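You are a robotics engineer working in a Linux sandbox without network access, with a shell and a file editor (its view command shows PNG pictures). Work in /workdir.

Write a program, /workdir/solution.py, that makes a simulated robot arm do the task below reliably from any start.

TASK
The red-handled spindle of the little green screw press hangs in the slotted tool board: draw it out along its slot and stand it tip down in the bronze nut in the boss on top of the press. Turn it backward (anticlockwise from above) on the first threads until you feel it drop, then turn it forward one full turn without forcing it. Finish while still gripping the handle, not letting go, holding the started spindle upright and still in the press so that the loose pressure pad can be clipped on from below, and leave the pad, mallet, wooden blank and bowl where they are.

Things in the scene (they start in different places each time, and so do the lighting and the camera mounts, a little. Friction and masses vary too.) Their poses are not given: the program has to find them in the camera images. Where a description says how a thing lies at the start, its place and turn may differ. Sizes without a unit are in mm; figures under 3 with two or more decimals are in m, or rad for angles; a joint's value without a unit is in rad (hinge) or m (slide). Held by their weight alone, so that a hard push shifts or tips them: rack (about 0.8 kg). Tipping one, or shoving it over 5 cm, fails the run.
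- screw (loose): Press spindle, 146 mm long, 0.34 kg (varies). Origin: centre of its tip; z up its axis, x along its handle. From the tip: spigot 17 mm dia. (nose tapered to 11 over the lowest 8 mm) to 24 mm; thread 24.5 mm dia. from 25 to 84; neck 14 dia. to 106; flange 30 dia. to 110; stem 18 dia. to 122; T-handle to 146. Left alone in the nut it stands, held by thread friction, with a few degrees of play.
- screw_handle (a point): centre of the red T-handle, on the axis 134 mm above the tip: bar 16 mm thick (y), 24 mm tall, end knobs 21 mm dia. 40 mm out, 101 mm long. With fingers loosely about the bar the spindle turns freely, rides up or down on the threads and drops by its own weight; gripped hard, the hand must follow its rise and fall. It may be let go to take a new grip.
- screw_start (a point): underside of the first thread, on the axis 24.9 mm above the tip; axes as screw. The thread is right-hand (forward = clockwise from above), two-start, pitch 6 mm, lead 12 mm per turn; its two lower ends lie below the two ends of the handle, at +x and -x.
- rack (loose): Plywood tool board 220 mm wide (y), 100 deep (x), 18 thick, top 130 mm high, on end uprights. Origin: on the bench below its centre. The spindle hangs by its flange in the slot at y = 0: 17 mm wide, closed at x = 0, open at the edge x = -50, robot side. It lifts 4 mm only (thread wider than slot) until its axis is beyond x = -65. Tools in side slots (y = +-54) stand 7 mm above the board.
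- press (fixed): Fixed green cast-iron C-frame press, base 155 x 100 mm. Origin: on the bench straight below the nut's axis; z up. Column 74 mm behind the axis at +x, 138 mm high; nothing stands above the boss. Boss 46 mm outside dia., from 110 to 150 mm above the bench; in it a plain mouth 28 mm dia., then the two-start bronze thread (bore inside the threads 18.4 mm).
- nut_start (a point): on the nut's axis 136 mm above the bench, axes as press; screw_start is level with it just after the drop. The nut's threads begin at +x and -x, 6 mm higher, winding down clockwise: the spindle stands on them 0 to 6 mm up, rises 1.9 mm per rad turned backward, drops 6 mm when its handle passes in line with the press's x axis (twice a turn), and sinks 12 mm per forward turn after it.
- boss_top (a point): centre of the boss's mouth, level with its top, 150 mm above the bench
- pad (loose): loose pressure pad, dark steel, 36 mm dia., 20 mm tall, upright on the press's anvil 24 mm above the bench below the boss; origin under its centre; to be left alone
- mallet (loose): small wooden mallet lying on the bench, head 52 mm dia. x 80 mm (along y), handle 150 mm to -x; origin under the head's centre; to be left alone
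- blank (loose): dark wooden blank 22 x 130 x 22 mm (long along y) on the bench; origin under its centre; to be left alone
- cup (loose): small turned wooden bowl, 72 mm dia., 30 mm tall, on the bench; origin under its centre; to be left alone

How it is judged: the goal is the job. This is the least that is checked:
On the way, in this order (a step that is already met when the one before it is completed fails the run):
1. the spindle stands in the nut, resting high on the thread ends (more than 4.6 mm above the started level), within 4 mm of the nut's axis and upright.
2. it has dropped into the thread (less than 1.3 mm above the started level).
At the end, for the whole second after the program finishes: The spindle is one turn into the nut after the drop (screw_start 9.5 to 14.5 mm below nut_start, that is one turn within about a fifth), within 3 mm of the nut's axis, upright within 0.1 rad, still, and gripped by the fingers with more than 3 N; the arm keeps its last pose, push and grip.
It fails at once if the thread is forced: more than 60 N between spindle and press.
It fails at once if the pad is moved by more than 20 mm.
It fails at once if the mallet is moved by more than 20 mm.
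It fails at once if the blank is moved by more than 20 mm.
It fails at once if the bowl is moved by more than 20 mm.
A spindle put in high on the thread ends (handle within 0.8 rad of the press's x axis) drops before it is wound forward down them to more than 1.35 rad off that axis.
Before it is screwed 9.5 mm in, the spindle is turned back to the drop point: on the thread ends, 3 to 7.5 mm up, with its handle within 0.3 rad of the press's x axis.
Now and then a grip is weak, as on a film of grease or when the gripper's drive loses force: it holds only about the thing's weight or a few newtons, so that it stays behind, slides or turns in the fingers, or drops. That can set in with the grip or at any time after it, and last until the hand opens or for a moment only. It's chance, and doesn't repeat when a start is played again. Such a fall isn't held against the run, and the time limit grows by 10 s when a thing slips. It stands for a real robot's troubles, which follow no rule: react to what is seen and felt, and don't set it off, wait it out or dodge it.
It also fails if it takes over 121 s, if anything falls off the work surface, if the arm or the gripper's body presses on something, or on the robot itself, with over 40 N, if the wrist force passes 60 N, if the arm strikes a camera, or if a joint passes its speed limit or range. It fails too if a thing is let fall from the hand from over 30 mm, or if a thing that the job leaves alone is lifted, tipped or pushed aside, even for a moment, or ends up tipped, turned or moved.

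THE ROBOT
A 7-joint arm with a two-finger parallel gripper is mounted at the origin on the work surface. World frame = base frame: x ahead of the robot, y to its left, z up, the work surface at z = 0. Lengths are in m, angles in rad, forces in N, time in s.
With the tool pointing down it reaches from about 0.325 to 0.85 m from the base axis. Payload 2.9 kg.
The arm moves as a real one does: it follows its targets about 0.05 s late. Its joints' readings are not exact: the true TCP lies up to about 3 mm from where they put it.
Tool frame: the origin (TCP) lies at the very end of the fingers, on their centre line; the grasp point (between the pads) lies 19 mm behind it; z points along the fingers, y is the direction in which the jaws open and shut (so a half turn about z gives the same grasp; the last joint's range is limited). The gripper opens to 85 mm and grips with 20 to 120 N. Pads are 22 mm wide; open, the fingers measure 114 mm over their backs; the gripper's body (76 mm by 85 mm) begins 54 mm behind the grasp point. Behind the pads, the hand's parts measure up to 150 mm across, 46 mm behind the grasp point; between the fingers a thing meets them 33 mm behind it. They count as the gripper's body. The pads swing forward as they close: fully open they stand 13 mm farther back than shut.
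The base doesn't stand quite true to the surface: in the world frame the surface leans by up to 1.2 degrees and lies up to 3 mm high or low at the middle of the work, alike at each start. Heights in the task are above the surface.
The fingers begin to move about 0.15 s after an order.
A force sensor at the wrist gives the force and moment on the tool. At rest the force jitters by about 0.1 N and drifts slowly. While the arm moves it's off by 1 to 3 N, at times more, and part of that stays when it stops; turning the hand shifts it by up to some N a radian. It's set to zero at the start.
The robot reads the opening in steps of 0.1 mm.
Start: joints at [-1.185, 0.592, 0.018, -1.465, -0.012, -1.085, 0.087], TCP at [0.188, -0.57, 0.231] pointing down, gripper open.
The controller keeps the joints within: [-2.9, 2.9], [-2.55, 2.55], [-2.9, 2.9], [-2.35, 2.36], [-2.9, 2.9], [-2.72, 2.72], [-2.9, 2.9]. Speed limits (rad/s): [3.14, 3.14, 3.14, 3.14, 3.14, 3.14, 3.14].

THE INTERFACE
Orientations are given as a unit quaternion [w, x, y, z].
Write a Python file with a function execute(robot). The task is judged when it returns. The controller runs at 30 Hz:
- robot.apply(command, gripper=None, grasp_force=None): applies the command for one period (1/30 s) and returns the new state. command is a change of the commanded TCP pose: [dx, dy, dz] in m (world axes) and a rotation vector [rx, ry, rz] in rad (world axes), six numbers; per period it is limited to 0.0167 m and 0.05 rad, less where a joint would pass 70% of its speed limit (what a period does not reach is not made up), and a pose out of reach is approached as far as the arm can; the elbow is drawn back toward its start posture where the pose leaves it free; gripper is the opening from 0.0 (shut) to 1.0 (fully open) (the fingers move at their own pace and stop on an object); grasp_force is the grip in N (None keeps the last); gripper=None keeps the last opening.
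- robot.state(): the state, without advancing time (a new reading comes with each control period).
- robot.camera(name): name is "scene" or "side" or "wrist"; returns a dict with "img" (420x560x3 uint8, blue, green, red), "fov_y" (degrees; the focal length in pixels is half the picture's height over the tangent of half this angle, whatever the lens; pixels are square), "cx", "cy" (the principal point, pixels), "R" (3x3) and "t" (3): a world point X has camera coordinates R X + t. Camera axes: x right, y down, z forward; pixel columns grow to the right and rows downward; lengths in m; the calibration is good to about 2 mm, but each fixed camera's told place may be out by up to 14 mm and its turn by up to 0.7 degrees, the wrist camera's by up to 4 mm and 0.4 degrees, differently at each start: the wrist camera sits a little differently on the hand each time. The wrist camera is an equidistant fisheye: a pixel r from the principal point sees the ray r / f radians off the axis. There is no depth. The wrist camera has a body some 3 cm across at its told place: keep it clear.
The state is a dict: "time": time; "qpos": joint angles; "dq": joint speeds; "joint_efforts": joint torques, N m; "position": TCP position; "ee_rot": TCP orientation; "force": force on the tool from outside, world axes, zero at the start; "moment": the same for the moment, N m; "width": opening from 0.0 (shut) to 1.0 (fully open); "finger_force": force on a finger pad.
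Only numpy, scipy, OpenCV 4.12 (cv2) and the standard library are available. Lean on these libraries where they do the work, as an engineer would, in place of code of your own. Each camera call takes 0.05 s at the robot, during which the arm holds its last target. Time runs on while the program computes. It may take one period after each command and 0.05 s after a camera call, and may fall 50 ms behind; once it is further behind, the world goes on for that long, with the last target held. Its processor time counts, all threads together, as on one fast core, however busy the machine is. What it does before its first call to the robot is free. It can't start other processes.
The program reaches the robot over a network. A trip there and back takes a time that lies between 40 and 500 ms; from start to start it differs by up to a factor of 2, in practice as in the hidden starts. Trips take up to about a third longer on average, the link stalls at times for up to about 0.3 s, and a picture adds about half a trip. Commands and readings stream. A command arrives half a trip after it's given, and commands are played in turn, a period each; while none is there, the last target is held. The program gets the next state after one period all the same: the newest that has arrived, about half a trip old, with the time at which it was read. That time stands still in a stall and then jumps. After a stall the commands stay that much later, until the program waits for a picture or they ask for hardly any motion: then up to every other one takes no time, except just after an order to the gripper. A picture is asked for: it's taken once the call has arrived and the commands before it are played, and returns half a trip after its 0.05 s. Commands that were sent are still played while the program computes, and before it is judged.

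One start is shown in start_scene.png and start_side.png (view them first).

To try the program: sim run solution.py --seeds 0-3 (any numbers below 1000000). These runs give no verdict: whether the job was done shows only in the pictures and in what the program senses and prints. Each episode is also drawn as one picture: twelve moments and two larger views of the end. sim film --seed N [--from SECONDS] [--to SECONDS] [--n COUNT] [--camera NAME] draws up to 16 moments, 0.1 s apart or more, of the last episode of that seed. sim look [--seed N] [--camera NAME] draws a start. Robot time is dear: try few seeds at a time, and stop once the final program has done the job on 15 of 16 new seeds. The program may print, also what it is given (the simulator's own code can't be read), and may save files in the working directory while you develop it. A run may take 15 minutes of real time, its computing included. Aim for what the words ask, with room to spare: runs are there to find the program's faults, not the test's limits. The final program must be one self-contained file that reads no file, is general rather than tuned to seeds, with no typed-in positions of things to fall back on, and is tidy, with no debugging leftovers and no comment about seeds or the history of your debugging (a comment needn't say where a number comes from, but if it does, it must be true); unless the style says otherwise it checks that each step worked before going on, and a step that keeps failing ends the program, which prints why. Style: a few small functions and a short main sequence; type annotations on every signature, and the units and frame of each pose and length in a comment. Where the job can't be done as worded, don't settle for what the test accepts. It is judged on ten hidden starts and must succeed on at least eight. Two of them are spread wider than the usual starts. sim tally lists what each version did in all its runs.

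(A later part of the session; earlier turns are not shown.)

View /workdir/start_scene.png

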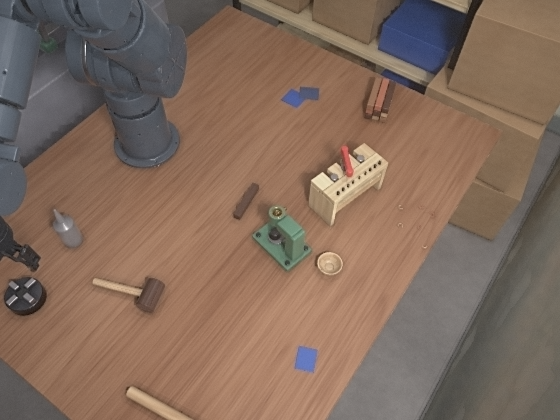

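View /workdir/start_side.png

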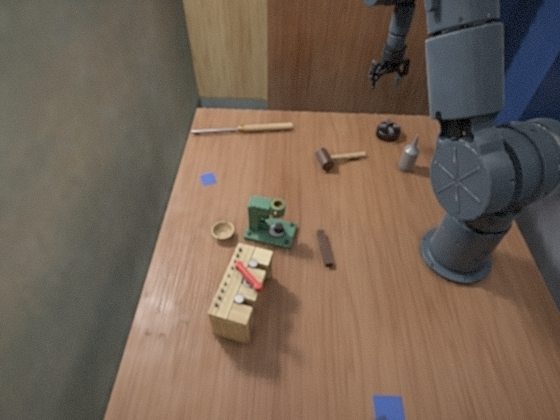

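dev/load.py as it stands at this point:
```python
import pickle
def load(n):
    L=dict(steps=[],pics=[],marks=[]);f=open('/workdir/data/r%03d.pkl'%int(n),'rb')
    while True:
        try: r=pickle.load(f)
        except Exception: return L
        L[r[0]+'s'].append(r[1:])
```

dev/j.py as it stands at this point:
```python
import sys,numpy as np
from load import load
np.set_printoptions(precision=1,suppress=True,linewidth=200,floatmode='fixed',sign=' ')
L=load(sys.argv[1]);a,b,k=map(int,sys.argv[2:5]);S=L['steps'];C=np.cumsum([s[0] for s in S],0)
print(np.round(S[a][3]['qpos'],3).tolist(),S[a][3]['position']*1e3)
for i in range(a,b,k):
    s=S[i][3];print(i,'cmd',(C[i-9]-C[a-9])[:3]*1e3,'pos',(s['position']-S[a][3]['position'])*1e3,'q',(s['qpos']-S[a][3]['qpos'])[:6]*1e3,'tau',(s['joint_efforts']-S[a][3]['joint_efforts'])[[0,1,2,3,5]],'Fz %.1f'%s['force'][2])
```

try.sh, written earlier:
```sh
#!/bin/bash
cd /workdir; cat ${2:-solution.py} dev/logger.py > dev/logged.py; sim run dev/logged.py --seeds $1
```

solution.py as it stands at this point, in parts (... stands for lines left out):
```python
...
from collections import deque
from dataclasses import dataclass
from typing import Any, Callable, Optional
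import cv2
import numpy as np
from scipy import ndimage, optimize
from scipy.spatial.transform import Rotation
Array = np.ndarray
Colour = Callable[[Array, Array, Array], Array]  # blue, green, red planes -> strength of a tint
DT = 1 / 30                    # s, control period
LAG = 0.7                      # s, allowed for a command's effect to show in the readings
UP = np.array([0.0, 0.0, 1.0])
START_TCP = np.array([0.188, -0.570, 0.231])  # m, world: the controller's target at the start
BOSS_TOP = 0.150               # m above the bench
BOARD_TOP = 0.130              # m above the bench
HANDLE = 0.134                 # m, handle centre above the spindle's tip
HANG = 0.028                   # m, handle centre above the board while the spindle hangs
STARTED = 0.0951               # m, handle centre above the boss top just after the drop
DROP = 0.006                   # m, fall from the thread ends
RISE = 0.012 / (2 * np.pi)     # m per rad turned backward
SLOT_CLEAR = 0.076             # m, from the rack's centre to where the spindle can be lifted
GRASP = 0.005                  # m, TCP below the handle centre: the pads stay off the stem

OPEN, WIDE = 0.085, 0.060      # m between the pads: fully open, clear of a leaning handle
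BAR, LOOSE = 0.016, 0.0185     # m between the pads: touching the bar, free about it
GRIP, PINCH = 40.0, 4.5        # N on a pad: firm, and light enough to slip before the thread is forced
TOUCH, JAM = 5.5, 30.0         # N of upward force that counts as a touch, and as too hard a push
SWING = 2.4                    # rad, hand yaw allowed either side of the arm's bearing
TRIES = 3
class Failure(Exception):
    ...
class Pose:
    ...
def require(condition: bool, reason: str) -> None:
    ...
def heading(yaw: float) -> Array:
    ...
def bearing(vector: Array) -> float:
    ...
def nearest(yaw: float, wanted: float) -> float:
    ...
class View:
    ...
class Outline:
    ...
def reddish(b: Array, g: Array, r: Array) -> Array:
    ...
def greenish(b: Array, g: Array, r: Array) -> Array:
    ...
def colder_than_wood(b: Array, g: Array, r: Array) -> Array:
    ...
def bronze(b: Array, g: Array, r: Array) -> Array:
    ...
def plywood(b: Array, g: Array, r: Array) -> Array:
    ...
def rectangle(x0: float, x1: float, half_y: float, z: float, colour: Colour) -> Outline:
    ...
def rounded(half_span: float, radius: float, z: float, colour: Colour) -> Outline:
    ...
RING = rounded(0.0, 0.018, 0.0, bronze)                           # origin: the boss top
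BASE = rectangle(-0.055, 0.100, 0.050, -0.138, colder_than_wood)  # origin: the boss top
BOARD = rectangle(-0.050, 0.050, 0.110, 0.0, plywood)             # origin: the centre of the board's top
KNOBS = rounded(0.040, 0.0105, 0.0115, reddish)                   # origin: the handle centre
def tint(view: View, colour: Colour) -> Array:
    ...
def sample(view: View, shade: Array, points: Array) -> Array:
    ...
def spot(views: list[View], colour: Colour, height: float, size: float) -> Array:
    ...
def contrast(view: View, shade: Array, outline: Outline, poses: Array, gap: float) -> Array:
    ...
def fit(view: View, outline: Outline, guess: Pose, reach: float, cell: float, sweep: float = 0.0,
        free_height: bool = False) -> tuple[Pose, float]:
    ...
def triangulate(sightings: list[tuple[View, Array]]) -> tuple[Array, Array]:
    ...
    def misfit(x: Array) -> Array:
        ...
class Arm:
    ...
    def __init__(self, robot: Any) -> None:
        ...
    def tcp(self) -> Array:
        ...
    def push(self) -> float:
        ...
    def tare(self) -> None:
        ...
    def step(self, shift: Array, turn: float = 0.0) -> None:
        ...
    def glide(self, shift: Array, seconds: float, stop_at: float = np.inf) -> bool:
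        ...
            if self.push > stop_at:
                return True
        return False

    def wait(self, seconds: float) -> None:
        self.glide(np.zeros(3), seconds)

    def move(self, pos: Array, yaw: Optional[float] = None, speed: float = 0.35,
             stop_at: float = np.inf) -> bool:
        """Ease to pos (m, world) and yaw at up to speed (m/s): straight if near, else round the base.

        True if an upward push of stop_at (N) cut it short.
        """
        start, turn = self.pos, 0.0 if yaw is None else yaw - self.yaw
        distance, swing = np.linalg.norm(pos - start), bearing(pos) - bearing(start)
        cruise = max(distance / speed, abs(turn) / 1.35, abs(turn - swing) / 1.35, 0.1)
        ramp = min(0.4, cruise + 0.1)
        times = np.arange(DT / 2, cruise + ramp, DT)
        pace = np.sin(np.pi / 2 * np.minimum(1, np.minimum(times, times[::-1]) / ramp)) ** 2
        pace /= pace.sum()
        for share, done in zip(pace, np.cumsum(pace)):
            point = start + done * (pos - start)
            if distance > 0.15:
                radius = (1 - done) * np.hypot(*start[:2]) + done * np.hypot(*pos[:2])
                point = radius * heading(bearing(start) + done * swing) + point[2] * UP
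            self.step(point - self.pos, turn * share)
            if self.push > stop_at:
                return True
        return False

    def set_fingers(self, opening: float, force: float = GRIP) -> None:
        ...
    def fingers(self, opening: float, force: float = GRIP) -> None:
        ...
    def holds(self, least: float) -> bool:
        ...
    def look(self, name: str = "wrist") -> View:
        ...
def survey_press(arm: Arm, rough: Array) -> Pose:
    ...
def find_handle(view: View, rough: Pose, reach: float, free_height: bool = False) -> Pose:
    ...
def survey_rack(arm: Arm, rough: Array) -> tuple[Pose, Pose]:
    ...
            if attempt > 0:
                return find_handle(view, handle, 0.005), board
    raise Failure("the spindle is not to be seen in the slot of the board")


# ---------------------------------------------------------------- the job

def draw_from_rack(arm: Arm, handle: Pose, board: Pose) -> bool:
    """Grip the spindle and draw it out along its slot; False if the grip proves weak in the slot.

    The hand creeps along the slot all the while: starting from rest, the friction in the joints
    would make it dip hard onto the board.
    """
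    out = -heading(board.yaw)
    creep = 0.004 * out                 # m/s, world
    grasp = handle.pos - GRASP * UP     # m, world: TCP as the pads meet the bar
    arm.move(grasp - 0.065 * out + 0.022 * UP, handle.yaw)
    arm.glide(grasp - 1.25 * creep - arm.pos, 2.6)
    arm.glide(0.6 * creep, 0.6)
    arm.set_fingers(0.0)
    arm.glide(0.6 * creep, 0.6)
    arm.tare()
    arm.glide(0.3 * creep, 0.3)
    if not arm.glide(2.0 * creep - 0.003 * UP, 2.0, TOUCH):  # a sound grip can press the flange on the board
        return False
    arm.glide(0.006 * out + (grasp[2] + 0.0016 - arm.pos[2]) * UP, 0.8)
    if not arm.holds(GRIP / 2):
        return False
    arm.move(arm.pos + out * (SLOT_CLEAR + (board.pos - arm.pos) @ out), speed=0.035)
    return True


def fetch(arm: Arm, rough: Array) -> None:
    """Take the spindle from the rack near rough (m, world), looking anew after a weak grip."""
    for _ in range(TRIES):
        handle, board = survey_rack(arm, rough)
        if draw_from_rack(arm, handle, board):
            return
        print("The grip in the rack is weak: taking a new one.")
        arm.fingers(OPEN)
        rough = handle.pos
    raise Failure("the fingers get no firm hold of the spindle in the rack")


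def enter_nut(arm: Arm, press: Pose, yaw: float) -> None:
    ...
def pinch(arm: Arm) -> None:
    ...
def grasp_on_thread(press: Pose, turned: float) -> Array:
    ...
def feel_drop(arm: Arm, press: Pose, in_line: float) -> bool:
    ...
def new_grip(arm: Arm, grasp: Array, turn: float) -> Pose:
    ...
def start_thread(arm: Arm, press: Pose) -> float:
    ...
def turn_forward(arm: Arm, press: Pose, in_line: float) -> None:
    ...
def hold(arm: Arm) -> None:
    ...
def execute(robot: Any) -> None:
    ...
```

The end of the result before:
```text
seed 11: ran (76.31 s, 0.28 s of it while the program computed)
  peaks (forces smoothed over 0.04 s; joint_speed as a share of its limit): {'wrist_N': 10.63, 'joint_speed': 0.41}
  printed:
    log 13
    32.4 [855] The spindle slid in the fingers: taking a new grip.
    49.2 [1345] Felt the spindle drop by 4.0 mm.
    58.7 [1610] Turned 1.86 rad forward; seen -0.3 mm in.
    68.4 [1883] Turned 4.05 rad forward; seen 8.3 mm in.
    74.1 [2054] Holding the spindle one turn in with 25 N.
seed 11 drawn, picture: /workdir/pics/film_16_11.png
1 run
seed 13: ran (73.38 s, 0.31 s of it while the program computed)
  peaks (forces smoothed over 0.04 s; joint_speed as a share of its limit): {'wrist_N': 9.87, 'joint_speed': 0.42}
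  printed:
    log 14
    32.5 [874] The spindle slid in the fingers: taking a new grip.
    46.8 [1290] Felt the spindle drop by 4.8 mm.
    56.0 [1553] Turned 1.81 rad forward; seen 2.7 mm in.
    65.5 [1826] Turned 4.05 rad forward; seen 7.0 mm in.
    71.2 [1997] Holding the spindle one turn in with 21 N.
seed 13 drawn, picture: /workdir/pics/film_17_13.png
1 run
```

```bash
cd /workdir; cat > dev/v8.py <<'E'
import sys;sys.path[:0]=['dev','.']
from solution import *
from load import load
np.set_printoptions(precision=1,suppress=True)
def mk(c,e=np.zeros(3)):
    rot=np.asarray(c['R'])
    return View(cv2.GaussianBlur(c['img'].astype(np.float32),(0,0),1.),rot,(e-c['t'])@rot,210/np.tan(np.radians(c['fov_y'])/2),np.array([c['cx'],c['cy']]),True)
ims=[]
for n in (12,13,14):
    L=load(n);P=L['pics'];g=P[4][3]['position'].copy();g[2]=.15
    S=[(mk(p[1]),fit(mk(p[1]),RING,Pose(g,0),.02,.002)[0].pos) for p in P[2:6]];boss,e=triangulate(S)
    py=fit(mk(P[3][1],e),BASE,Pose(boss,bearing(boss)),.004,.004,np.pi)[0].yaw
    st=P[-1][3];y=bearing(Rotation.from_quat(st['ee_rot'],scalar_first=True).apply([1,0,0]))
    want=boss+(STARTED-.012)*UP
    for fh in (False,True):
        h,c=fit(mk(P[-1][1],e),KNOBS,Pose(want,y),.01,.002,.16,fh);print(n,'handle - ideal mm',(h.pos-want)*1e3,'yaw - press %.3f'%(nearest(h.yaw,py)-py),round(c,2))
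    ims.append(P[-1][1]['img'])
cv2.imwrite('pics/a.png',np.hstack(ims))
E
python3 dev/v8.py; sim run solution.py --seeds 100-107
```

View /workdir/pics/a.png

```text
12 handle - ideal mm [ 2.9 -1.1  0. ] yaw - press -0.009 0.2
12 handle - ideal mm [ 2.8 -1.1 -0.5] yaw - press -0.009 0.2
13 handle - ideal mm [ 2.8 -0.9  0. ] yaw - press 0.024 0.18
13 handle - ideal mm [ 2.  -0.5 -1.9] yaw - press 0.023 0.19
14 handle - ideal mm [ 2.5 -0.   0. ] yaw - press 0.012 0.22
14 handle - ideal mm [ 2.7 -0.1  0.4] yaw - press 0.012 0.22
seed 100: ran (65.11 s, 0.24 s of it while the program computed)
  peaks (forces smoothed over 0.04 s; joint_speed as a share of its limit): {'wrist_N': 15.26, 'joint_speed': 0.41}
  printed:
    Felt the spindle drop by 4.2 mm.
    Turned 1.88 rad forward; seen 3.7 mm in.
    Turned 4.03 rad forward; seen 6.3 mm in.
    Holding the spindle one turn in with 25 N.
seed 101: ran (66.75 s, 0.28 s of it while the program computed)
  peaks (forces smoothed over 0.04 s; joint_speed as a share of its limit): {'wrist_N': 11.53, 'joint_speed': 0.41}
  printed:
    Felt the spindle drop by 4.6 mm.
    Turned 1.91 rad forward; seen 4.8 mm in.
    Turned 4.10 rad forward; seen 6.9 mm in.
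    Holding the spindle one turn in with 23 N.
seed 102: ran (64.08 s, 0.29 s of it while the program computed)
  peaks (forces smoothed over 0.04 s; joint_speed as a share of its limit): {'wrist_N': 12.18, 'joint_speed': 0.41}
  printed:
    Felt the spindle drop by 4.3 mm.
    Turned 1.89 rad forward; seen 5.1 mm in.
    Turned 4.07 rad forward; seen 8.4 mm in.
    Holding the spindle one turn in with 25 N.
seed 103: ran (68.14 s, 0.27 s of it while the program computed)
  peaks (forces smoothed over 0.04 s; joint_speed as a share of its limit): {'wrist_N': 17.75, 'joint_speed': 0.41}
  printed:
    Felt the spindle drop by 3.7 mm.
    Turned 1.85 rad forward; seen 3.1 mm in.
    Turned 4.17 rad forward; seen 6.7 mm in.
    Holding the spindle one turn in with 24 N.
seed 104: ran (64.73 s, 0.28 s of it while the program computed)
  peaks (forces smoothed over 0.04 s; joint_speed as a share of its limit): {'wrist_N': 10.32, 'joint_speed': 0.41}
  printed:
    Felt the spindle drop by 3.5 mm.
    Turned 1.86 rad forward; seen 3.7 mm in.
    Turned 4.03 rad forward; seen 8.5 mm in.
    Holding the spindle one turn in with 22 N.
seed 105: ran (77.06 s, 0.5 s of it while the program computed)
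  peaks (forces smoothed over 0.04 s; joint_speed as a share of its limit): {'wrist_N': 12.51, 'joint_speed': 0.42}
  printed:
    The grip in the rack is weak: taking a new one.
    Felt the spindle drop by 3.9 mm.
    Turned 1.86 rad forward; seen 4.0 mm in.
    Turned 4.12 rad forward; seen 7.9 mm in.
    Holding the spindle one turn in with 24 N.
seed 106: ran (67.42 s, 0.26 s of it while the program computed)
  peaks (forces smoothed over 0.04 s; joint_speed as a share of its limit): {'wrist_N': 32.27, 'joint_speed': 0.44}
  printed:
    Felt the spindle drop by 4.7 mm.
    Turned 1.89 rad forward; seen 2.3 mm in.
    Turned 4.11 rad forward; seen 5.4 mm in.
    Holding the spindle one turn in with 23 N.
seed 107: ran (57.98 s, 0.28 s of it while the program computed)
  peaks (forces smoothed over 0.04 s; joint_speed as a share of its limit): {'wrist_N': 13.69, 'joint_speed': 0.41}
  printed:
    Felt the spindle drop by 4.0 mm.
    Turned 1.90 rad forward; seen 3.6 mm in.
    Holding the spindle one turn in with 25 N.
seed 100 drawn, picture: /workdir/pics/film_25_100.png
seed 101 drawn, picture: /workdir/pics/film_25_101.png
seed 102 drawn, picture: /workdir/pics/film_25_102.png
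seed 103 drawn, picture: /workdir/pics/film_25_103.png
seed 104 drawn, picture: /workdir/pics/film_25_104.png
seed 105 drawn, picture: /workdir/pics/film_25_105.png
seed 106 drawn, picture: /workdir/pics/film_25_106.png
seed 107 drawn, picture: /workdir/pics/film_25_107.png
8 run
```

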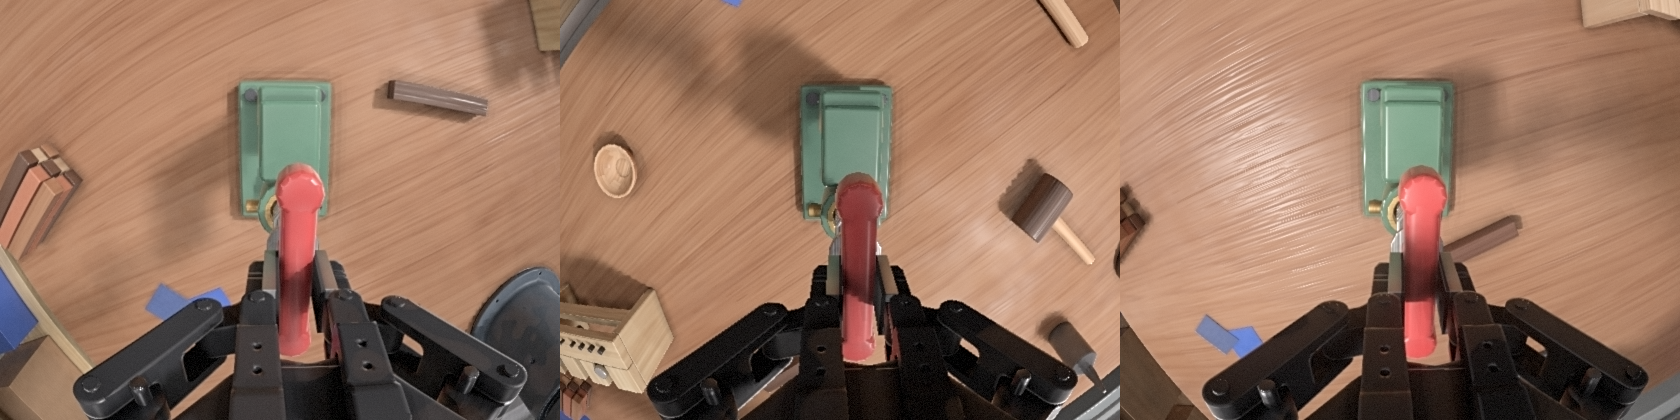

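```bash
cd /workdir; sim film --seed 106 --from 17 --to 47 --n 16 --camera side; sim tally | tail -3
```

View /workdir/pics/film_25_105.png

View /workdir/pics/film_25_106.png

```text
picture: /workdir/pics/part_1_106.png
version 9, dev/logged.py: 1 runs, on seeds 12; peak wrist force 18 N, highest fall 0 mm, largest shift of a thing to be left alone 1 mm
version 10, dev/logged.py: 2 runs, on seeds 11,13; peak wrist force 11 N, highest fall 12 mm, largest shift of a thing to be left alone 0 mm
version 11, solution.py as it stands: 8 runs, on seeds 100-107; peak wrist force 32 N, highest fall 2 mm, largest shift of a thing to be left alone 5 mm
```

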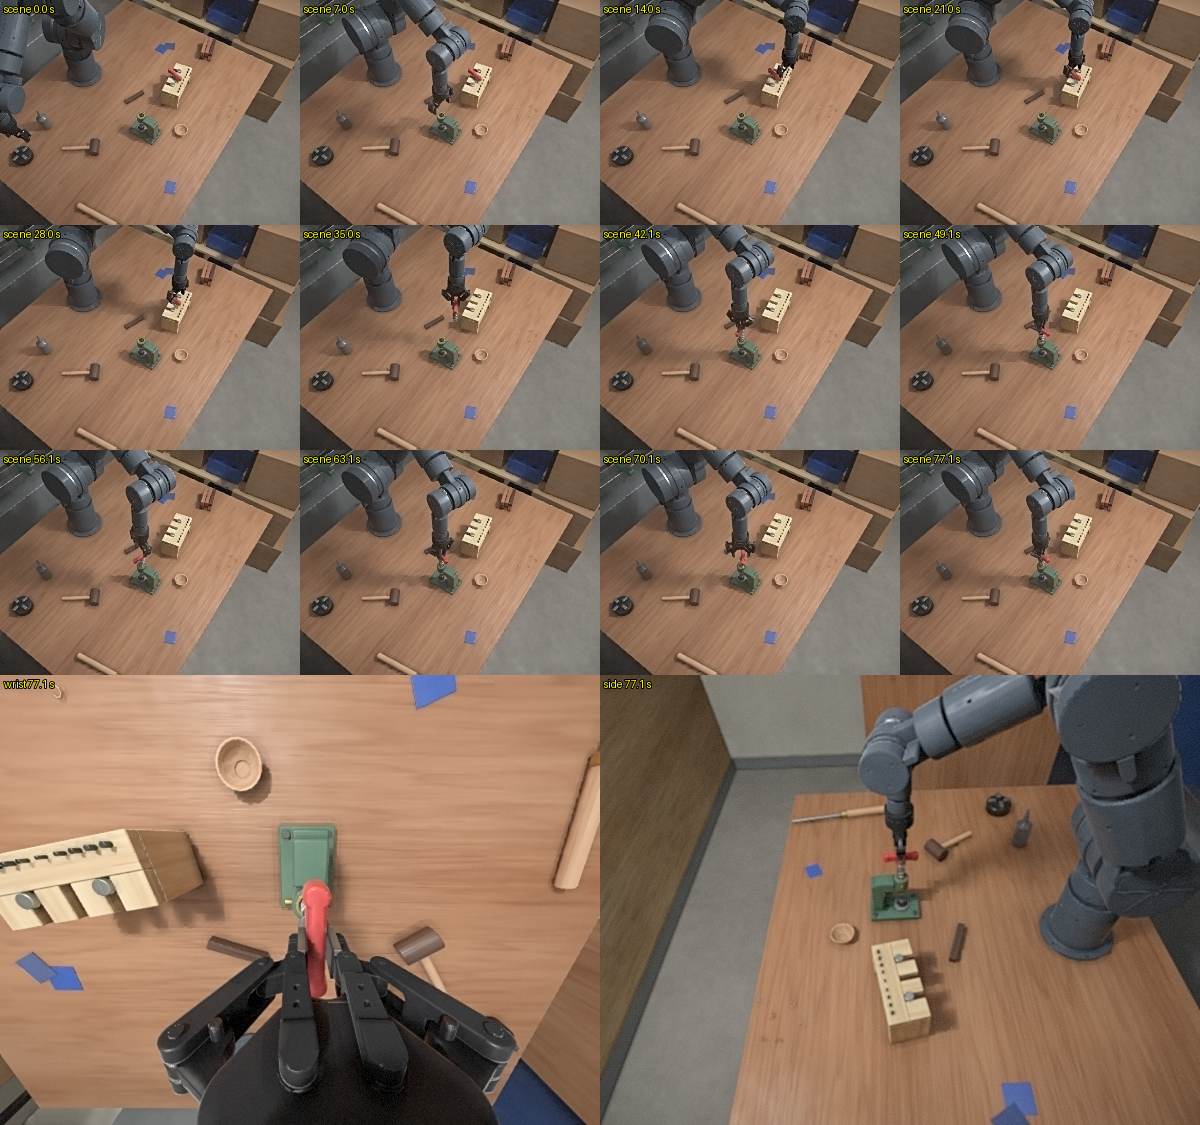

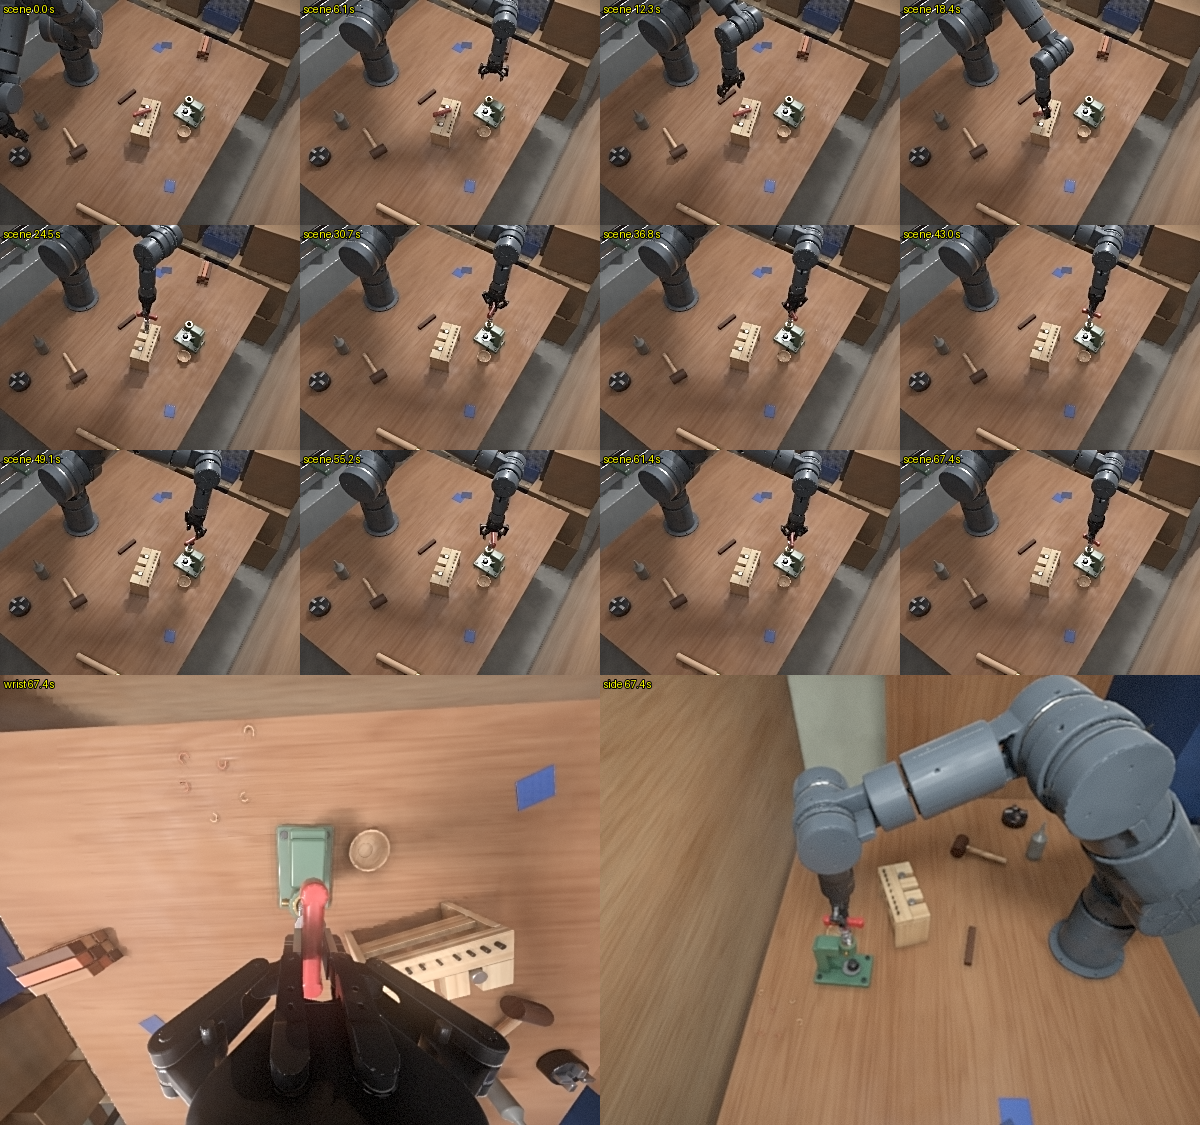

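```bash
cd /workdir; dev/try.sh 106; sim tally | tail -2; python3 - <<'E'
import sys;sys.path.insert(0,'dev')
from load import load
import numpy as np
S=load(15)['steps'];F=np.array([s[3]['force'] for s in S]);i=np.linalg.norm(F,axis=1).argmax();print(i,F[i],[(k,s[1]) for k,s in enumerate(S) if s[1] is not None])
E
python3 dev/j.py 15 380 600 5
```

```text
seed 106: ran (67.6 s, 0.31 s of it while the program computed)
  peaks (forces smoothed over 0.04 s; joint_speed as a share of its limit): {'wrist_N': 31.81, 'joint_speed': 0.44}
  printed:
    log 15
    41.6 [1154] Felt the spindle drop by 4.0 mm.
    50.9 [1420] Turned 1.87 rad forward; seen 1.9 mm in.
    60.5 [1694] Turned 4.11 rad forward; seen 5.4 mm in.
    66.1 [1863] Holding the spindle one turn in with 23 N.
seed 106 drawn, picture: /workdir/pics/film_26_106.png
1 run
version 11, solution.py as it stands: 8 runs, on seeds 100-107; peak wrist force 32 N, highest fall 2 mm, largest shift of a thing to be left alone 5 mm
version 12, dev/logged.py: 1 runs, on seeds 106; peak wrist force 32 N, highest fall 2 mm, largest shift of a thing to be left alone 12 mm
541 [ 6.79012047  5.26844252 31.14838783] [(448, 0.0), (842, 0.1856470588235294), (1154, 0.2176470588235294), (1240, 0.7058823529411764), (1420, 0.2176470588235294), (1514, 0.7058823529411764), (1694, 0.2176470588235294), (1832, 0.0)]
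[-0.135, 0.616, 0.095, -1.602, -0.069, -0.928, -0.983] [581.0 -89.7 170.7]
380 cmd [ 0.0  0.0  0.0] pos [ 0.0  0.0  0.0] q [ 0.0  0.0  0.0  0.0  0.0  0.0] tau [ 0.0  0.0  0.0  0.0  0.0] Fz 0.2
385 cmd [-3.7 -1.1 -1.4] pos [-3.9 -0.5 -1.6] q [  5.1  -1.7 -10.3 -10.1   7.3   9.4] tau [ 0.3  0.0  0.0 -0.2 -0.0] Fz -0.0
390 cmd [-7.3 -2.3 -2.8] pos [-7.4 -1.4 -3.0] q [  8.4  -3.2 -18.8 -18.6  13.3  17.1] tau [ 0.4  0.5 -0.1 -0.3  0.0] Fz -0.1
395 cmd [-11.0  -3.4  -4.2] pos [-11.2  -2.6  -4.4] q [ 11.6  -4.9 -27.7 -28.1  19.6  25.5] tau [ 0.5  0.8 -0.2 -0.5  0.0] Fz -0.6
400 cmd [-14.7  -4.5  -5.6] pos [-14.7  -3.6  -5.8] q [ 14.1  -6.3 -35.4 -36.7  25.1  33.0] tau [ 0.5  1.2 -0.3 -0.6 -0.0] Fz 0.1
405 cmd [-18.4  -5.7  -7.1] pos [-18.4  -4.8  -7.2] q [ 16.7  -7.8 -43.3 -45.7  30.7  40.9] tau [ 0.5  1.5 -0.4 -0.7 -0.0] Fz -0.1
410 cmd [-22.0  -6.8  -8.5] pos [-22.2  -6.0  -8.7] q [ 19.2  -9.4 -51.2 -55.3  36.4  49.1] tau [ 0.5  1.9 -0.5 -0.8 -0.0] Fz 0.1
415 cmd [-25.7  -8.0  -9.9] pos [-25.7  -7.1 -10.0] q [ 21.2 -10.9 -58.1 -63.9  41.4  56.6] tau [ 0.5  2.3 -0.6 -1.0 -0.0] Fz 0.3
420 cmd [-29.4  -9.1 -11.3] pos [-29.4  -8.2 -11.4] q [ 23.2 -12.4 -65.1 -73.1  46.5  64.3] tau [ 0.5  2.7 -0.7 -1.1 -0.0] Fz 0.5
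425 cmd [-33.1 -10.2 -12.7] pos [-33.2  -9.4 -12.9] q [ 25.2 -14.0 -72.2 -82.7  51.7  72.5] tau [ 0.5  3.0 -0.8 -1.2 -0.0] Fz 0.6
430 cmd [-36.7 -11.4 -14.1] pos [-36.9 -10.5 -14.3] q [ 26.9 -15.5 -78.8 -91.8  56.6  80.3] tau [ 0.4  3.4 -0.9 -1.4 -0.0] Fz 0.2
435 cmd [-40.4 -12.5 -15.5] pos [-40.4 -11.6 -15.7] q [  28.3  -16.9  -84.8 -100.5   61.1   87.6] tau [ 0.4  3.8 -1.0 -1.5 -0.0] Fz 0.1
440 cmd [-42.9 -13.3 -16.4] pos [-42.1 -12.1 -16.0] q [  30.1  -17.4  -89.3 -103.8   64.3   90.2] tau [ 0.9  8.4 -0.8  1.8 -0.2] Fz 0.4
445 cmd [-43.5 -13.5 -16.4] pos [-42.6 -12.1 -15.9] q [  32.0  -17.4  -92.1 -103.8   66.6   90.1] tau [ 1.1 12.6 -1.7  2.8  0.3] Fz 0.1
450 cmd [-44.2 -13.7 -16.4] pos [-43.3 -12.4 -15.7] q [  34.1  -17.4  -96.1 -103.9   69.6   90.1] tau [ 0.5 17.9 -0.9  2.8  1.2] Fz 0.4
455 cmd [-44.8 -13.8 -16.4] pos [-43.1 -12.7 -15.5] q [  36.0  -17.4  -99.6 -103.9   72.3   92.3] tau [ 0.5 23.5 -1.1  1.9 -0.6] Fz 0.3
460 cmd [-45.4 -14.0 -16.4] pos [-43.4 -12.9 -15.3] q [  37.7  -17.4 -102.9 -103.9   74.8   92.8] tau [ 0.5 29.6 -1.1 -0.0 -0.6] Fz 0.1
465 cmd [-46.1 -14.2 -16.4] pos [-43.9 -13.1 -15.1] q [  39.3  -17.4 -105.9 -103.9   77.1   92.8] tau [ 0.5 35.5 -1.2 -2.9 -0.4] Fz -0.1
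470 cmd [-46.7 -14.4 -16.4] pos [-45.0 -13.2 -15.2] q [  40.9  -17.5 -108.9 -104.9   79.4   92.8] tau [ 0.4 41.7 -1.3 -1.3  0.2] Fz 0.3
475 cmd [-47.3 -14.6 -16.4] pos [-46.3 -13.3 -15.3] q [  42.4  -17.6 -111.8 -106.3   81.6   92.8] tau [ 0.1 47.9 -1.3 -1.6  1.2] Fz 0.8
480 cmd [-48.0 -14.8 -16.4] pos [-46.3 -13.4 -15.3] q [  43.3  -17.4 -113.5 -106.4   83.1   93.9] tau [ 0.2 51.6 -1.5 -3.1 -0.1] Fz 1.1
485 cmd [-48.6 -15.0 -16.5] pos [-46.9 -13.8 -15.4] q [  45.0  -17.6 -117.0 -107.6   85.4   95.8] tau [-0.8 60.2 -0.3 -0.9 -0.5] Fz 1.5
490 cmd [-49.2 -15.2 -16.7] pos [-46.9 -13.9 -15.4] q [  45.1  -17.6 -117.2 -107.6   85.6   95.7] tau [ 5.5 68.7 -3.6 -3.4 -0.1] Fz 2.2
495 cmd [-49.9 -15.4 -17.0] pos [-48.1 -14.2 -15.4] q [  46.7  -17.7 -120.8 -108.7   88.2   95.9] tau [-0.1 78.5 -1.3 -2.1  1.4] Fz 2.8
500 cmd [-50.5 -15.6 -17.2] pos [-48.2 -14.2 -15.4] q [  48.0  -17.9 -123.0 -109.7   90.1   98.1] tau [-0.3 83.6 -1.3 -3.1 -0.0] Fz 7.7
505 cmd [-51.2 -15.8 -17.5] pos [-48.3 -14.3 -15.4] q [  49.2  -18.0 -125.0 -110.3   91.9   99.8] tau [-0.7 84.8 -1.8 -3.8 -0.4] Fz 8.5
510 cmd [-52.2 -16.2 -17.1] pos [-48.4 -14.3 -15.4] q [  50.3  -18.2 -127.0 -111.0   93.8  101.5] tau [-1.2 76.3 -2.5 -5.0 -0.8] Fz 9.7
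515 cmd [-53.4 -16.5 -16.5] pos [-49.2 -14.9 -15.5] q [  51.0  -18.4 -129.5 -112.1   95.2  102.3] tau [-1.0 64.1 -2.0 -6.1 -1.1] Fz 12.0
520 cmd [-54.6 -16.9 -15.9] pos [-50.1 -15.3 -15.5] q [  51.8  -18.6 -132.0 -113.3   96.9  102.9] tau [-1.2 51.0 -2.1 -7.4 -1.4] Fz 15.6
525 cmd [-55.8 -17.3 -15.3] pos [-50.9 -15.7 -15.5] q [  52.6  -18.9 -134.2 -114.5   98.4  103.5] tau [-1.5 38.3 -2.1 -8.8 -1.6] Fz 18.9
530 cmd [-57.0 -17.6 -14.8] pos [-51.7 -16.1 -15.5] q [  53.3  -19.1 -136.3 -115.5   99.9  104.0] tau [ -1.9  26.2  -2.2 -10.1  -1.9] Fz 22.9
535 cmd [-57.7 -17.9 -14.8] pos [-52.3 -16.4 -15.5] q [  54.1  -19.2 -138.3 -116.2  101.2  104.4] tau [ -2.1  24.3  -2.2 -11.5  -1.8] Fz 24.2
540 cmd [-61.5 -19.0 -14.8] pos [-53.2 -16.7 -15.5] q [  54.6  -20.3 -140.4 -118.7  103.0  106.5] tau [ -3.1  15.7  -3.0 -14.7  -2.0] Fz 31.0
545 cmd [-67.0 -20.7 -14.8] pos [-58.3 -18.5 -15.5] q [  54.2  -25.9 -145.3 -131.0  105.7  113.1] tau [ -8.2  21.4  -1.2 -12.1  -2.0] Fz 25.3
550 cmd [-72.5 -22.4 -14.8] pos [-63.5 -20.1 -15.2] q [  54.3  -32.6 -150.5 -144.4  108.9  120.5] tau [-13.1  23.2  -0.9 -13.1  -2.4] Fz 27.5
555 cmd [-78.1 -24.1 -14.8] pos [-68.5 -21.6 -14.8] q [  54.2  -39.0 -155.5 -156.7  111.8  126.7] tau [-17.9  25.2  -0.0 -13.4  -2.2] Fz 30.0
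560 cmd [-83.6 -25.9 -14.8] pos [-74.9 -23.2 -14.7] q [  54.1  -45.7 -161.1 -170.9  115.0  132.8] tau [-23.6  26.5   1.1 -12.8  -1.7] Fz 28.0
565 cmd [-89.2 -27.6 -14.8] pos [-81.5 -24.2 -15.5] q [  54.0  -51.0 -165.8 -185.1  118.7  138.7] tau [-29.4  22.5   0.8 -10.8  -1.3] Fz 26.1
570 cmd [-94.7 -29.3 -14.8] pos [-87.8 -25.8 -15.7] q [  53.8  -56.7 -171.3 -198.7  121.6  144.6] tau [-35.5  22.2   2.2  -9.6  -1.0] Fz 22.4
575 cmd [-98.4 -30.4 -14.8] pos [-94.2 -26.7 -16.3] q [  53.8  -61.9 -176.0 -212.3  125.3  150.4] tau [-39.3  22.8   2.3  -6.2  -0.9] Fz 16.0
580 cmd [-99.1 -30.7 -14.8] pos [-96.7 -27.2 -16.6] q [  53.8  -63.8 -178.5 -217.6  127.4  152.9] tau [-35.7  22.0   1.8  -5.5  -1.0] Fz 13.6
585 cmd [-99.1 -30.7 -10.5] pos [-97.1 -27.4 -16.7] q [  53.9  -63.7 -179.6 -217.8  128.8  153.0] tau [-29.6   6.6   0.6  -1.0  -3.3] Fz 12.6
590 cmd [-99.1 -30.7  11.8] pos [-101.8  -26.0  -11.3] q [  54.0  -75.2 -180.0 -218.8  130.1  134.6] tau [-23.6 -44.2  -5.2  41.8 -17.4] Fz -4.3
595 cmd [-99.1 -30.7  44.3] pos [-102.2  -26.3   20.2] q [  54.1 -122.8 -184.7 -190.3  129.9   60.4] tau [-10.1  11.0  -0.7  34.4 -15.7] Fz -4.9
```

```bash
cd /workdir; python3 - <<'E'
s=open('solution.py').read()
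def rep(a,b):
    global s
    assert s.count(a)==1,a
    s=s.replace(a,b)
rep('''    def move(self, pos''','''    def calm(self) -> None:
        """Wait until the elbow's drift back to its start posture has all but died out."""
        self.wait(LAG)
        for _ in range(14):
            before = np.array(self.state["qpos"])
            self.wait(0.7)
            if np.abs(self.state["qpos"] - before).max() < 0.007:
                return

    def move(self, pos''')
a=s.index("def draw_from_rack");b=s.index("def fetch(")
s=s[:a]+'''def grip_in_rack(arm: Arm, handle: Pose, out: Array) -> bool:
    """Grip the handle and lift the flange just off the board; False if the grip proves weak.

    The hand creeps along out (unit vector, world) all the while: starting from rest, or against
    the elbow's drift, the friction in the joints would make it dip hard onto the board.
    """
    creep = 0.006 * out              # m/s, world
    grasp = handle.pos - GRASP * UP  # m, world: TCP as the pads meet the bar
    arm.move(grasp - 0.060 * out + 0.016 * UP, handle.yaw)
    arm.calm()
    arm.glide(grasp - 2.25 * creep - arm.pos, 2.4)
    arm.glide(1.6 * creep, 1.6)
    arm.set_fingers(0.0)
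    arm.glide(0.6 * creep, 0.6)
    arm.tare()
    arm.glide(0.2 * creep, 0.2)
    if not arm.glide(1.5 * creep - 0.0027 * UP, 1.5, TOUCH):  # a sound grip can press the flange on the board
        return False
    arm.glide(0.6 * creep + (grasp[2] + 0.0016 - arm.pos[2]) * UP, 0.6)
    arm.glide(0.5 * creep, 0.5)
    return arm.holds(GRIP / 2)


def draw_out(arm: Arm, board: Pose, out: Array) -> None:
    """Draw the spindle clear of the slot along out (unit vector, world), neither pressing nor lifting."""
    while (arm.pos - board.pos) @ out < SLOT_CLEAR:
        climb = 0.003 if arm.push > 1.0 else -0.004 if arm.push < -6.5 else 0.0  # m/s
        arm.step((0.022 * out + climb * UP) * DT)
    arm.wait(0.3)
    require(-6.5 < arm.push < 1.0, "the spindle has not come free of the board")


'''+s[b:]
rep('''        if draw_from_rack(arm, handle, board):
            return
''','''        out = -heading(board.yaw)
        if grip_in_rack(arm, handle, out):
            draw_out(arm, board, out)
            return
''')
rep("SLOT_CLEAR = 0.076","SLOT_CLEAR = 0.078")
open('solution.py','w').write(s)
E
dev/try.sh 105-106; sim tally | tail -2; cat > dev/d.py <<'E'
import sys,numpy as np
from load import load
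np.set_printoptions(precision=1,suppress=True,linewidth=200)
for n in sys.argv[1:]:
    S=load(n)['steps'];i=next(k for k,s in enumerate(S) if s[1]==0.0)
    print(n,i,'Fz',np.array([S[k][3]['force'][2] for k in range(i,i+190,6)]));print('   tau2',np.array([S[k][3]['joint_efforts'][1]-S[i-60][3]['joint_efforts'][1] for k in range(i-60,i+160,8)]).round())
E
python3 dev/d.py 16 17
```

```text
seed 105: ran (71.06 s, 0.28 s of it while the program computed)
  peaks (forces smoothed over 0.04 s; joint_speed as a share of its limit): {'wrist_N': 13.43, 'joint_speed': 0.42}
  printed:
    log 16
    44.8 [1233] Felt the spindle drop by 4.3 mm.
    54.2 [1499] Turned 1.87 rad forward; seen 3.9 mm in.
    63.8 [1774] Turned 4.12 rad forward; seen 7.8 mm in.
    69.4 [1943] Holding the spindle one turn in with 24 N.
seed 106: ran (73.82 s, 0.29 s of it while the program computed)
  peaks (forces smoothed over 0.04 s; joint_speed as a share of its limit): {'wrist_N': 13.0, 'joint_speed': 0.43}
  printed:
    log 17
    48.0 [1345] Felt the spindle drop by 4.9 mm.
    57.3 [1611] Turned 1.90 rad forward; seen 2.2 mm in.
    66.7 [1884] Turned 4.12 rad forward; seen 5.4 mm in.
    72.3 [2053] Holding the spindle one turn in with 23 N.
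seed 105 drawn, picture: /workdir/pics/film_28_105.png
seed 106 drawn, picture: /workdir/pics/film_28_106.png
2 run
version 13, dev/logged.py: 2 runs, on seeds 105-106; peak wrist force 13 N, highest fall 0 mm, largest shift of a thing to be left alone 0 mm
The program as it stands hasn't run.
16 531 Fz [ 0.2 -0.1  0.1 -0.4  0.2  0.1  1.7  3.1  6.8 12.5  9.8  2.7 -2.6 -3.7 -3.5 -3.7 -4.2 -3.8 -3.4 -4.1 -3.6 -3.6 -3.6 -4.4 -3.6 -4.1 -3.6 -4.1 -4.9 -5.  -3.3 -3.4]
   tau2 [ 0.  1.  1.  4.  2.  3.  3.  3.  3.  4.  4.  4.  6.  7.  5. 10.  6.  2.  4. -0.  6.  5.  6.  7.  8.  9. 10. 11.]
17 619 Fz [ 0.3  0.5 -0.   0.4  0.5 -0.2  2.6  7.   8.7  7.5  1.2 -3.  -2.6 -3.  -2.5 -2.6 -2.5 -2.6 -2.3 -2.6 -2.7 -2.6 -2.7 -3.  -2.7 -2.5 -3.5 -4.1 -2.7 -1.6 -1.3 -2.4]
   tau2 [  0.   1.   1.   4.   2.   2.   2.   3.   3.   3.   3.   3.   6.   8.   8.   5.   2.   3.   3.   5.   4.   6.   7.   7.   8.   9.  18. -22.]
```

```bash
cd /workdir; sed -i 's/require(-6.5 < arm.push < 1.0, "the spindle has not come free of the board")/require(-2 * TOUCH < arm.push < TOUCH, "the spindle has not come free of the board")/' solution.py; sim run solution.py --seeds 200-207 | grep -v drawn; sim tally | tail -1
```

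```text
seed 200: ran (72.08 s, 0.24 s of it while the program computed)
  peaks (forces smoothed over 0.04 s; joint_speed as a share of its limit): {'wrist_N': 14.7, 'joint_speed': 0.41}
  printed:
    Felt the spindle drop by 3.9 mm.
    Turned 1.83 rad forward; seen 2.1 mm in.
    Turned 4.04 rad forward; seen 4.9 mm in.
    Holding the spindle one turn in with 25 N.
seed 201: ran (74.64 s, 0.29 s of it while the program computed)
  peaks (forces smoothed over 0.04 s; joint_speed as a share of its limit): {'wrist_N': 20.86, 'joint_speed': 0.41}
  printed:
    Felt the spindle drop by 3.2 mm.
    Turned 1.88 rad forward; seen 5.0 mm in.
    Turned 4.33 rad forward; seen 8.5 mm in.
    Holding the spindle one turn in with 25 N.
seed 202: ran (71.54 s, 0.3 s of it while the program computed)
  peaks (forces smoothed over 0.04 s; joint_speed as a share of its limit): {'wrist_N': 14.45, 'joint_speed': 0.41}
  printed:
    Felt the spindle drop by 4.1 mm.
    Turned 1.85 rad forward; seen 4.0 mm in.
    Turned 4.43 rad forward; seen 8.2 mm in.
    Holding the spindle one turn in with 25 N.
seed 203: ran (72.98 s, 0.31 s of it while the program computed)
  peaks (forces smoothed over 0.04 s; joint_speed as a share of its limit): {'wrist_N': 20.55, 'joint_speed': 0.41}
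  printed:
    Felt the spindle drop by 4.0 mm.
    Turned 1.84 rad forward; seen 6.4 mm in.
    Turned 3.99 rad forward; seen 8.0 mm in.
    Holding the spindle one turn in with 24 N.
seed 204: ran (72.28 s, 0.3 s of it while the program computed)
  peaks (forces smoothed over 0.04 s; joint_speed as a share of its limit): {'wrist_N': 17.23, 'joint_speed': 0.41}
  printed:
    Felt the spindle drop by 4.4 mm.
    Turned 1.91 rad forward; seen 4.7 mm in.
    Turned 4.13 rad forward; seen 8.2 mm in.
    Holding the spindle one turn in with 25 N.
seed 205: ran (71.86 s, 0.27 s of it while the program computed)
  peaks (forces smoothed over 0.04 s; joint_speed as a share of its limit): {'wrist_N': 11.66, 'joint_speed': 0.41}
  printed:
    Felt the spindle drop by 3.7 mm.
    Turned 1.90 rad forward; seen 4.6 mm in.
    Turned 4.14 rad forward; seen 7.8 mm in.
    Holding the spindle one turn in with 24 N.
seed 206: ran (72.18 s, 0.3 s of it while the program computed)
  peaks (forces smoothed over 0.04 s; joint_speed as a share of its limit): {'wrist_N': 14.16, 'joint_speed': 0.42}
  printed:
    Felt the spindle drop by 5.0 mm.
    Turned 1.90 rad forward; seen 4.2 mm in.
    Turned 4.07 rad forward; seen 6.6 mm in.
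    Holding the spindle one turn in with 23 N.
seed 207: ran (70.5 s, 0.28 s of it while the program computed)
  peaks (forces smoothed over 0.04 s; joint_speed as a share of its limit): {'wrist_N': 16.7, 'joint_speed': 0.41}
  printed:
    Felt the spindle drop by 4.4 mm.
    Turned 1.87 rad forward; seen 4.3 mm in.
    Turned 4.22 rad forward; seen 8.5 mm in.
    Holding the spindle one turn in with 25 N.
8 run
version 14, solution.py as it stands: 8 runs, on seeds 200-207; peak wrist force 21 N, highest fall 0 mm, largest shift of a thing to be left alone 0 mm
```

```bash
cd /workdir; sim run solution.py --seeds 208-215 | grep -v drawn; sim tally | tail -1; python3 - <<'E'
import cv2,glob,numpy as np
ims=[]
for s in range(200,216):
    im=cv2.imread(sorted(glob.glob(f'/workdir/pics/film_*_{s}.png'))[-1])[675:]
    x=np.hstack([cv2.resize(im[100:370,170:440],(200,200)),cv2.resize(im[30:400,700:1070],(200,200),interpolation=cv2.INTER_AREA)]);cv2.putText(x,str(s),(3,16),0,.55,(255,255,255),2);ims.append(x)
cv2.imwrite('/workdir/pics/a.png',np.vstack([np.hstack(ims[i:i+4]) for i in range(0,16,4)]))
E
```

View /workdir/pics/a.png

```text
seed 208: ran (73.87 s, 0.34 s of it while the program computed)
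  peaks (forces smoothed over 0.04 s; joint_speed as a share of its limit): {'wrist_N': 14.17, 'joint_speed': 0.41}
  printed:
    Felt the spindle drop by 4.3 mm.
    Turned 1.84 rad forward; seen 4.9 mm in.
    Turned 4.08 rad forward; seen 7.7 mm in.
    Holding the spindle one turn in with 20 N.
seed 209: ran (75.78 s, 0.27 s of it while the program computed)
  peaks (forces smoothed over 0.04 s; joint_speed as a share of its limit): {'wrist_N': 16.85, 'joint_speed': 0.41}
  printed:
    Felt the spindle drop by 2.9 mm.
    Turned 1.37 rad forward; seen 1.7 mm in.
    Turned 3.48 rad forward; seen 6.1 mm in.
    Holding the spindle one turn in with 22 N.
seed 210: ran (70.89 s, 0.26 s of it while the program computed)
  peaks (forces smoothed over 0.04 s; joint_speed as a share of its limit): {'wrist_N': 12.3, 'joint_speed': 0.42}
  printed:
    Felt the spindle drop by 3.5 mm.
    Turned 1.93 rad forward; seen 4.0 mm in.
    Turned 4.20 rad forward; seen 6.1 mm in.
    Holding the spindle one turn in with 22 N.
seed 211: ran (70.83 s, 0.28 s of it while the program computed)
  peaks (forces smoothed over 0.04 s; joint_speed as a share of its limit): {'wrist_N': 14.34, 'joint_speed': 0.41}
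  printed:
    Felt the spindle drop by 4.3 mm.
    Turned 1.85 rad forward; seen 3.1 mm in.
    Turned 4.38 rad forward; seen 7.8 mm in.
    Holding the spindle one turn in with 24 N.
seed 212: ran (73.06 s, 0.24 s of it while the program computed)
  peaks (forces smoothed over 0.04 s; joint_speed as a share of its limit): {'wrist_N': 12.7, 'joint_speed': 0.43}
  printed:
    Felt the spindle drop by 4.2 mm.
    Turned 1.84 rad forward; seen 3.0 mm in.
    Turned 4.10 rad forward; seen 7.4 mm in.
    Holding the spindle one turn in with 24 N.
seed 213: ran (72.73 s, 0.25 s of it while the program computed)
  peaks (forces smoothed over 0.04 s; joint_speed as a share of its limit): {'wrist_N': 13.57, 'joint_speed': 0.42}
  printed:
    Felt the spindle drop by 3.6 mm.
    Turned 1.80 rad forward; seen 3.6 mm in.
    Turned 4.02 rad forward; seen 6.3 mm in.
    Holding the spindle one turn in with 24 N.
seed 214: ran (61.34 s, 0.31 s of it while the program computed)
  peaks (forces smoothed over 0.04 s; joint_speed as a share of its limit): {'wrist_N': 14.22, 'joint_speed': 0.43}
  printed:
    Felt the spindle drop by 3.8 mm.
    Turned 1.89 rad forward; seen 4.3 mm in.
    Holding the spindle one turn in with 20 N.
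seed 215: ran (65.98 s, 0.24 s of it while the program computed)
  peaks (forces smoothed over 0.04 s; joint_speed as a share of its limit): {'wrist_N': 17.27, 'joint_speed': 0.41}
  printed:
    Felt the spindle drop by 3.8 mm.
    Turned 1.84 rad forward; seen 3.8 mm in.
    Holding the spindle one turn in with 22 N.
8 run
version 14, solution.py as it stands: 16 runs, on seeds 200-215; peak wrist force 21 N, highest fall 0 mm, largest shift of a thing to be left alone 0 mm
```

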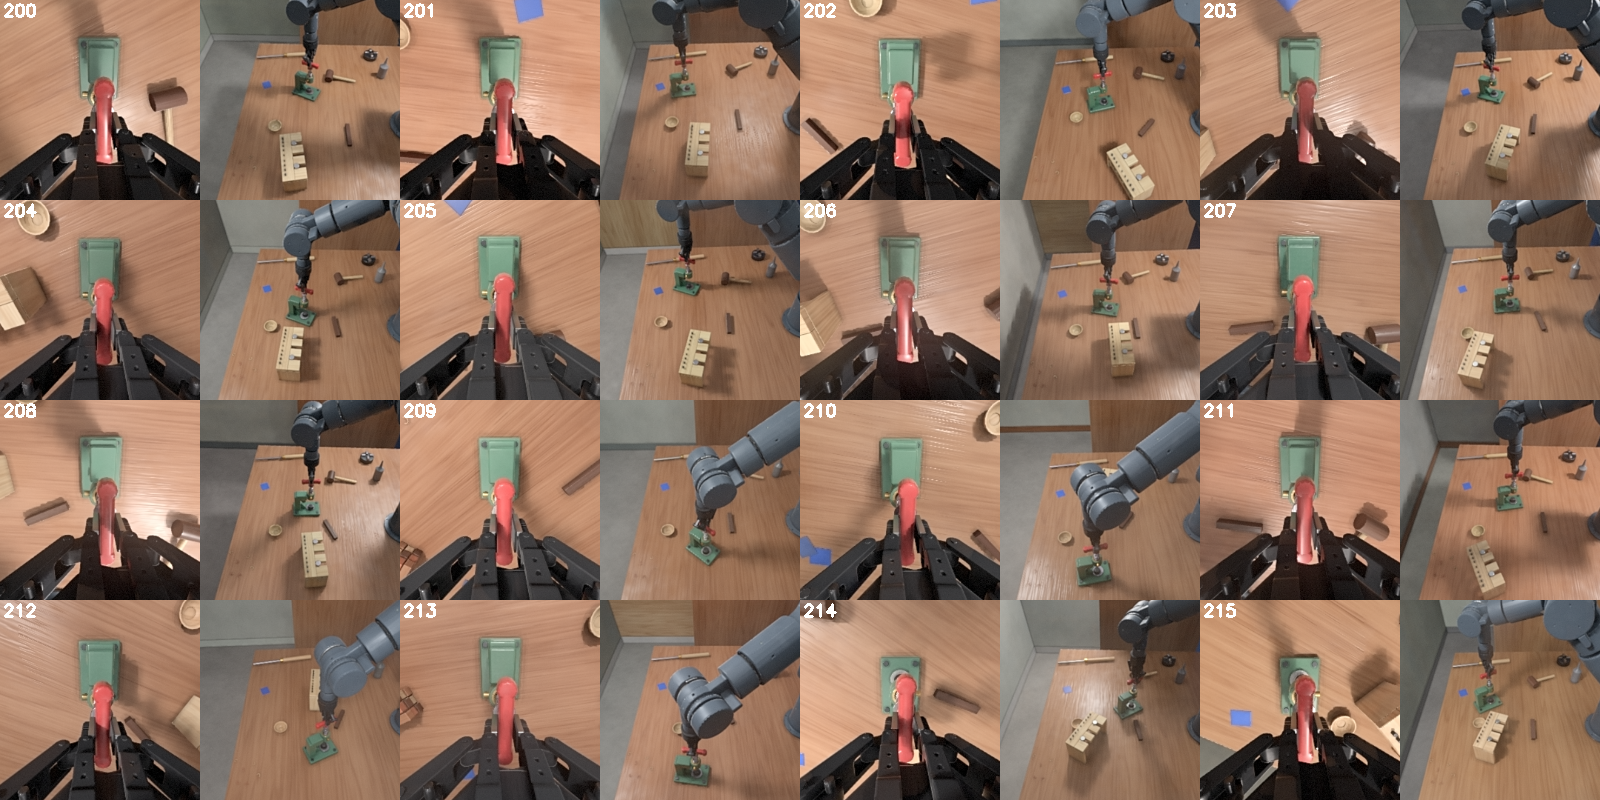

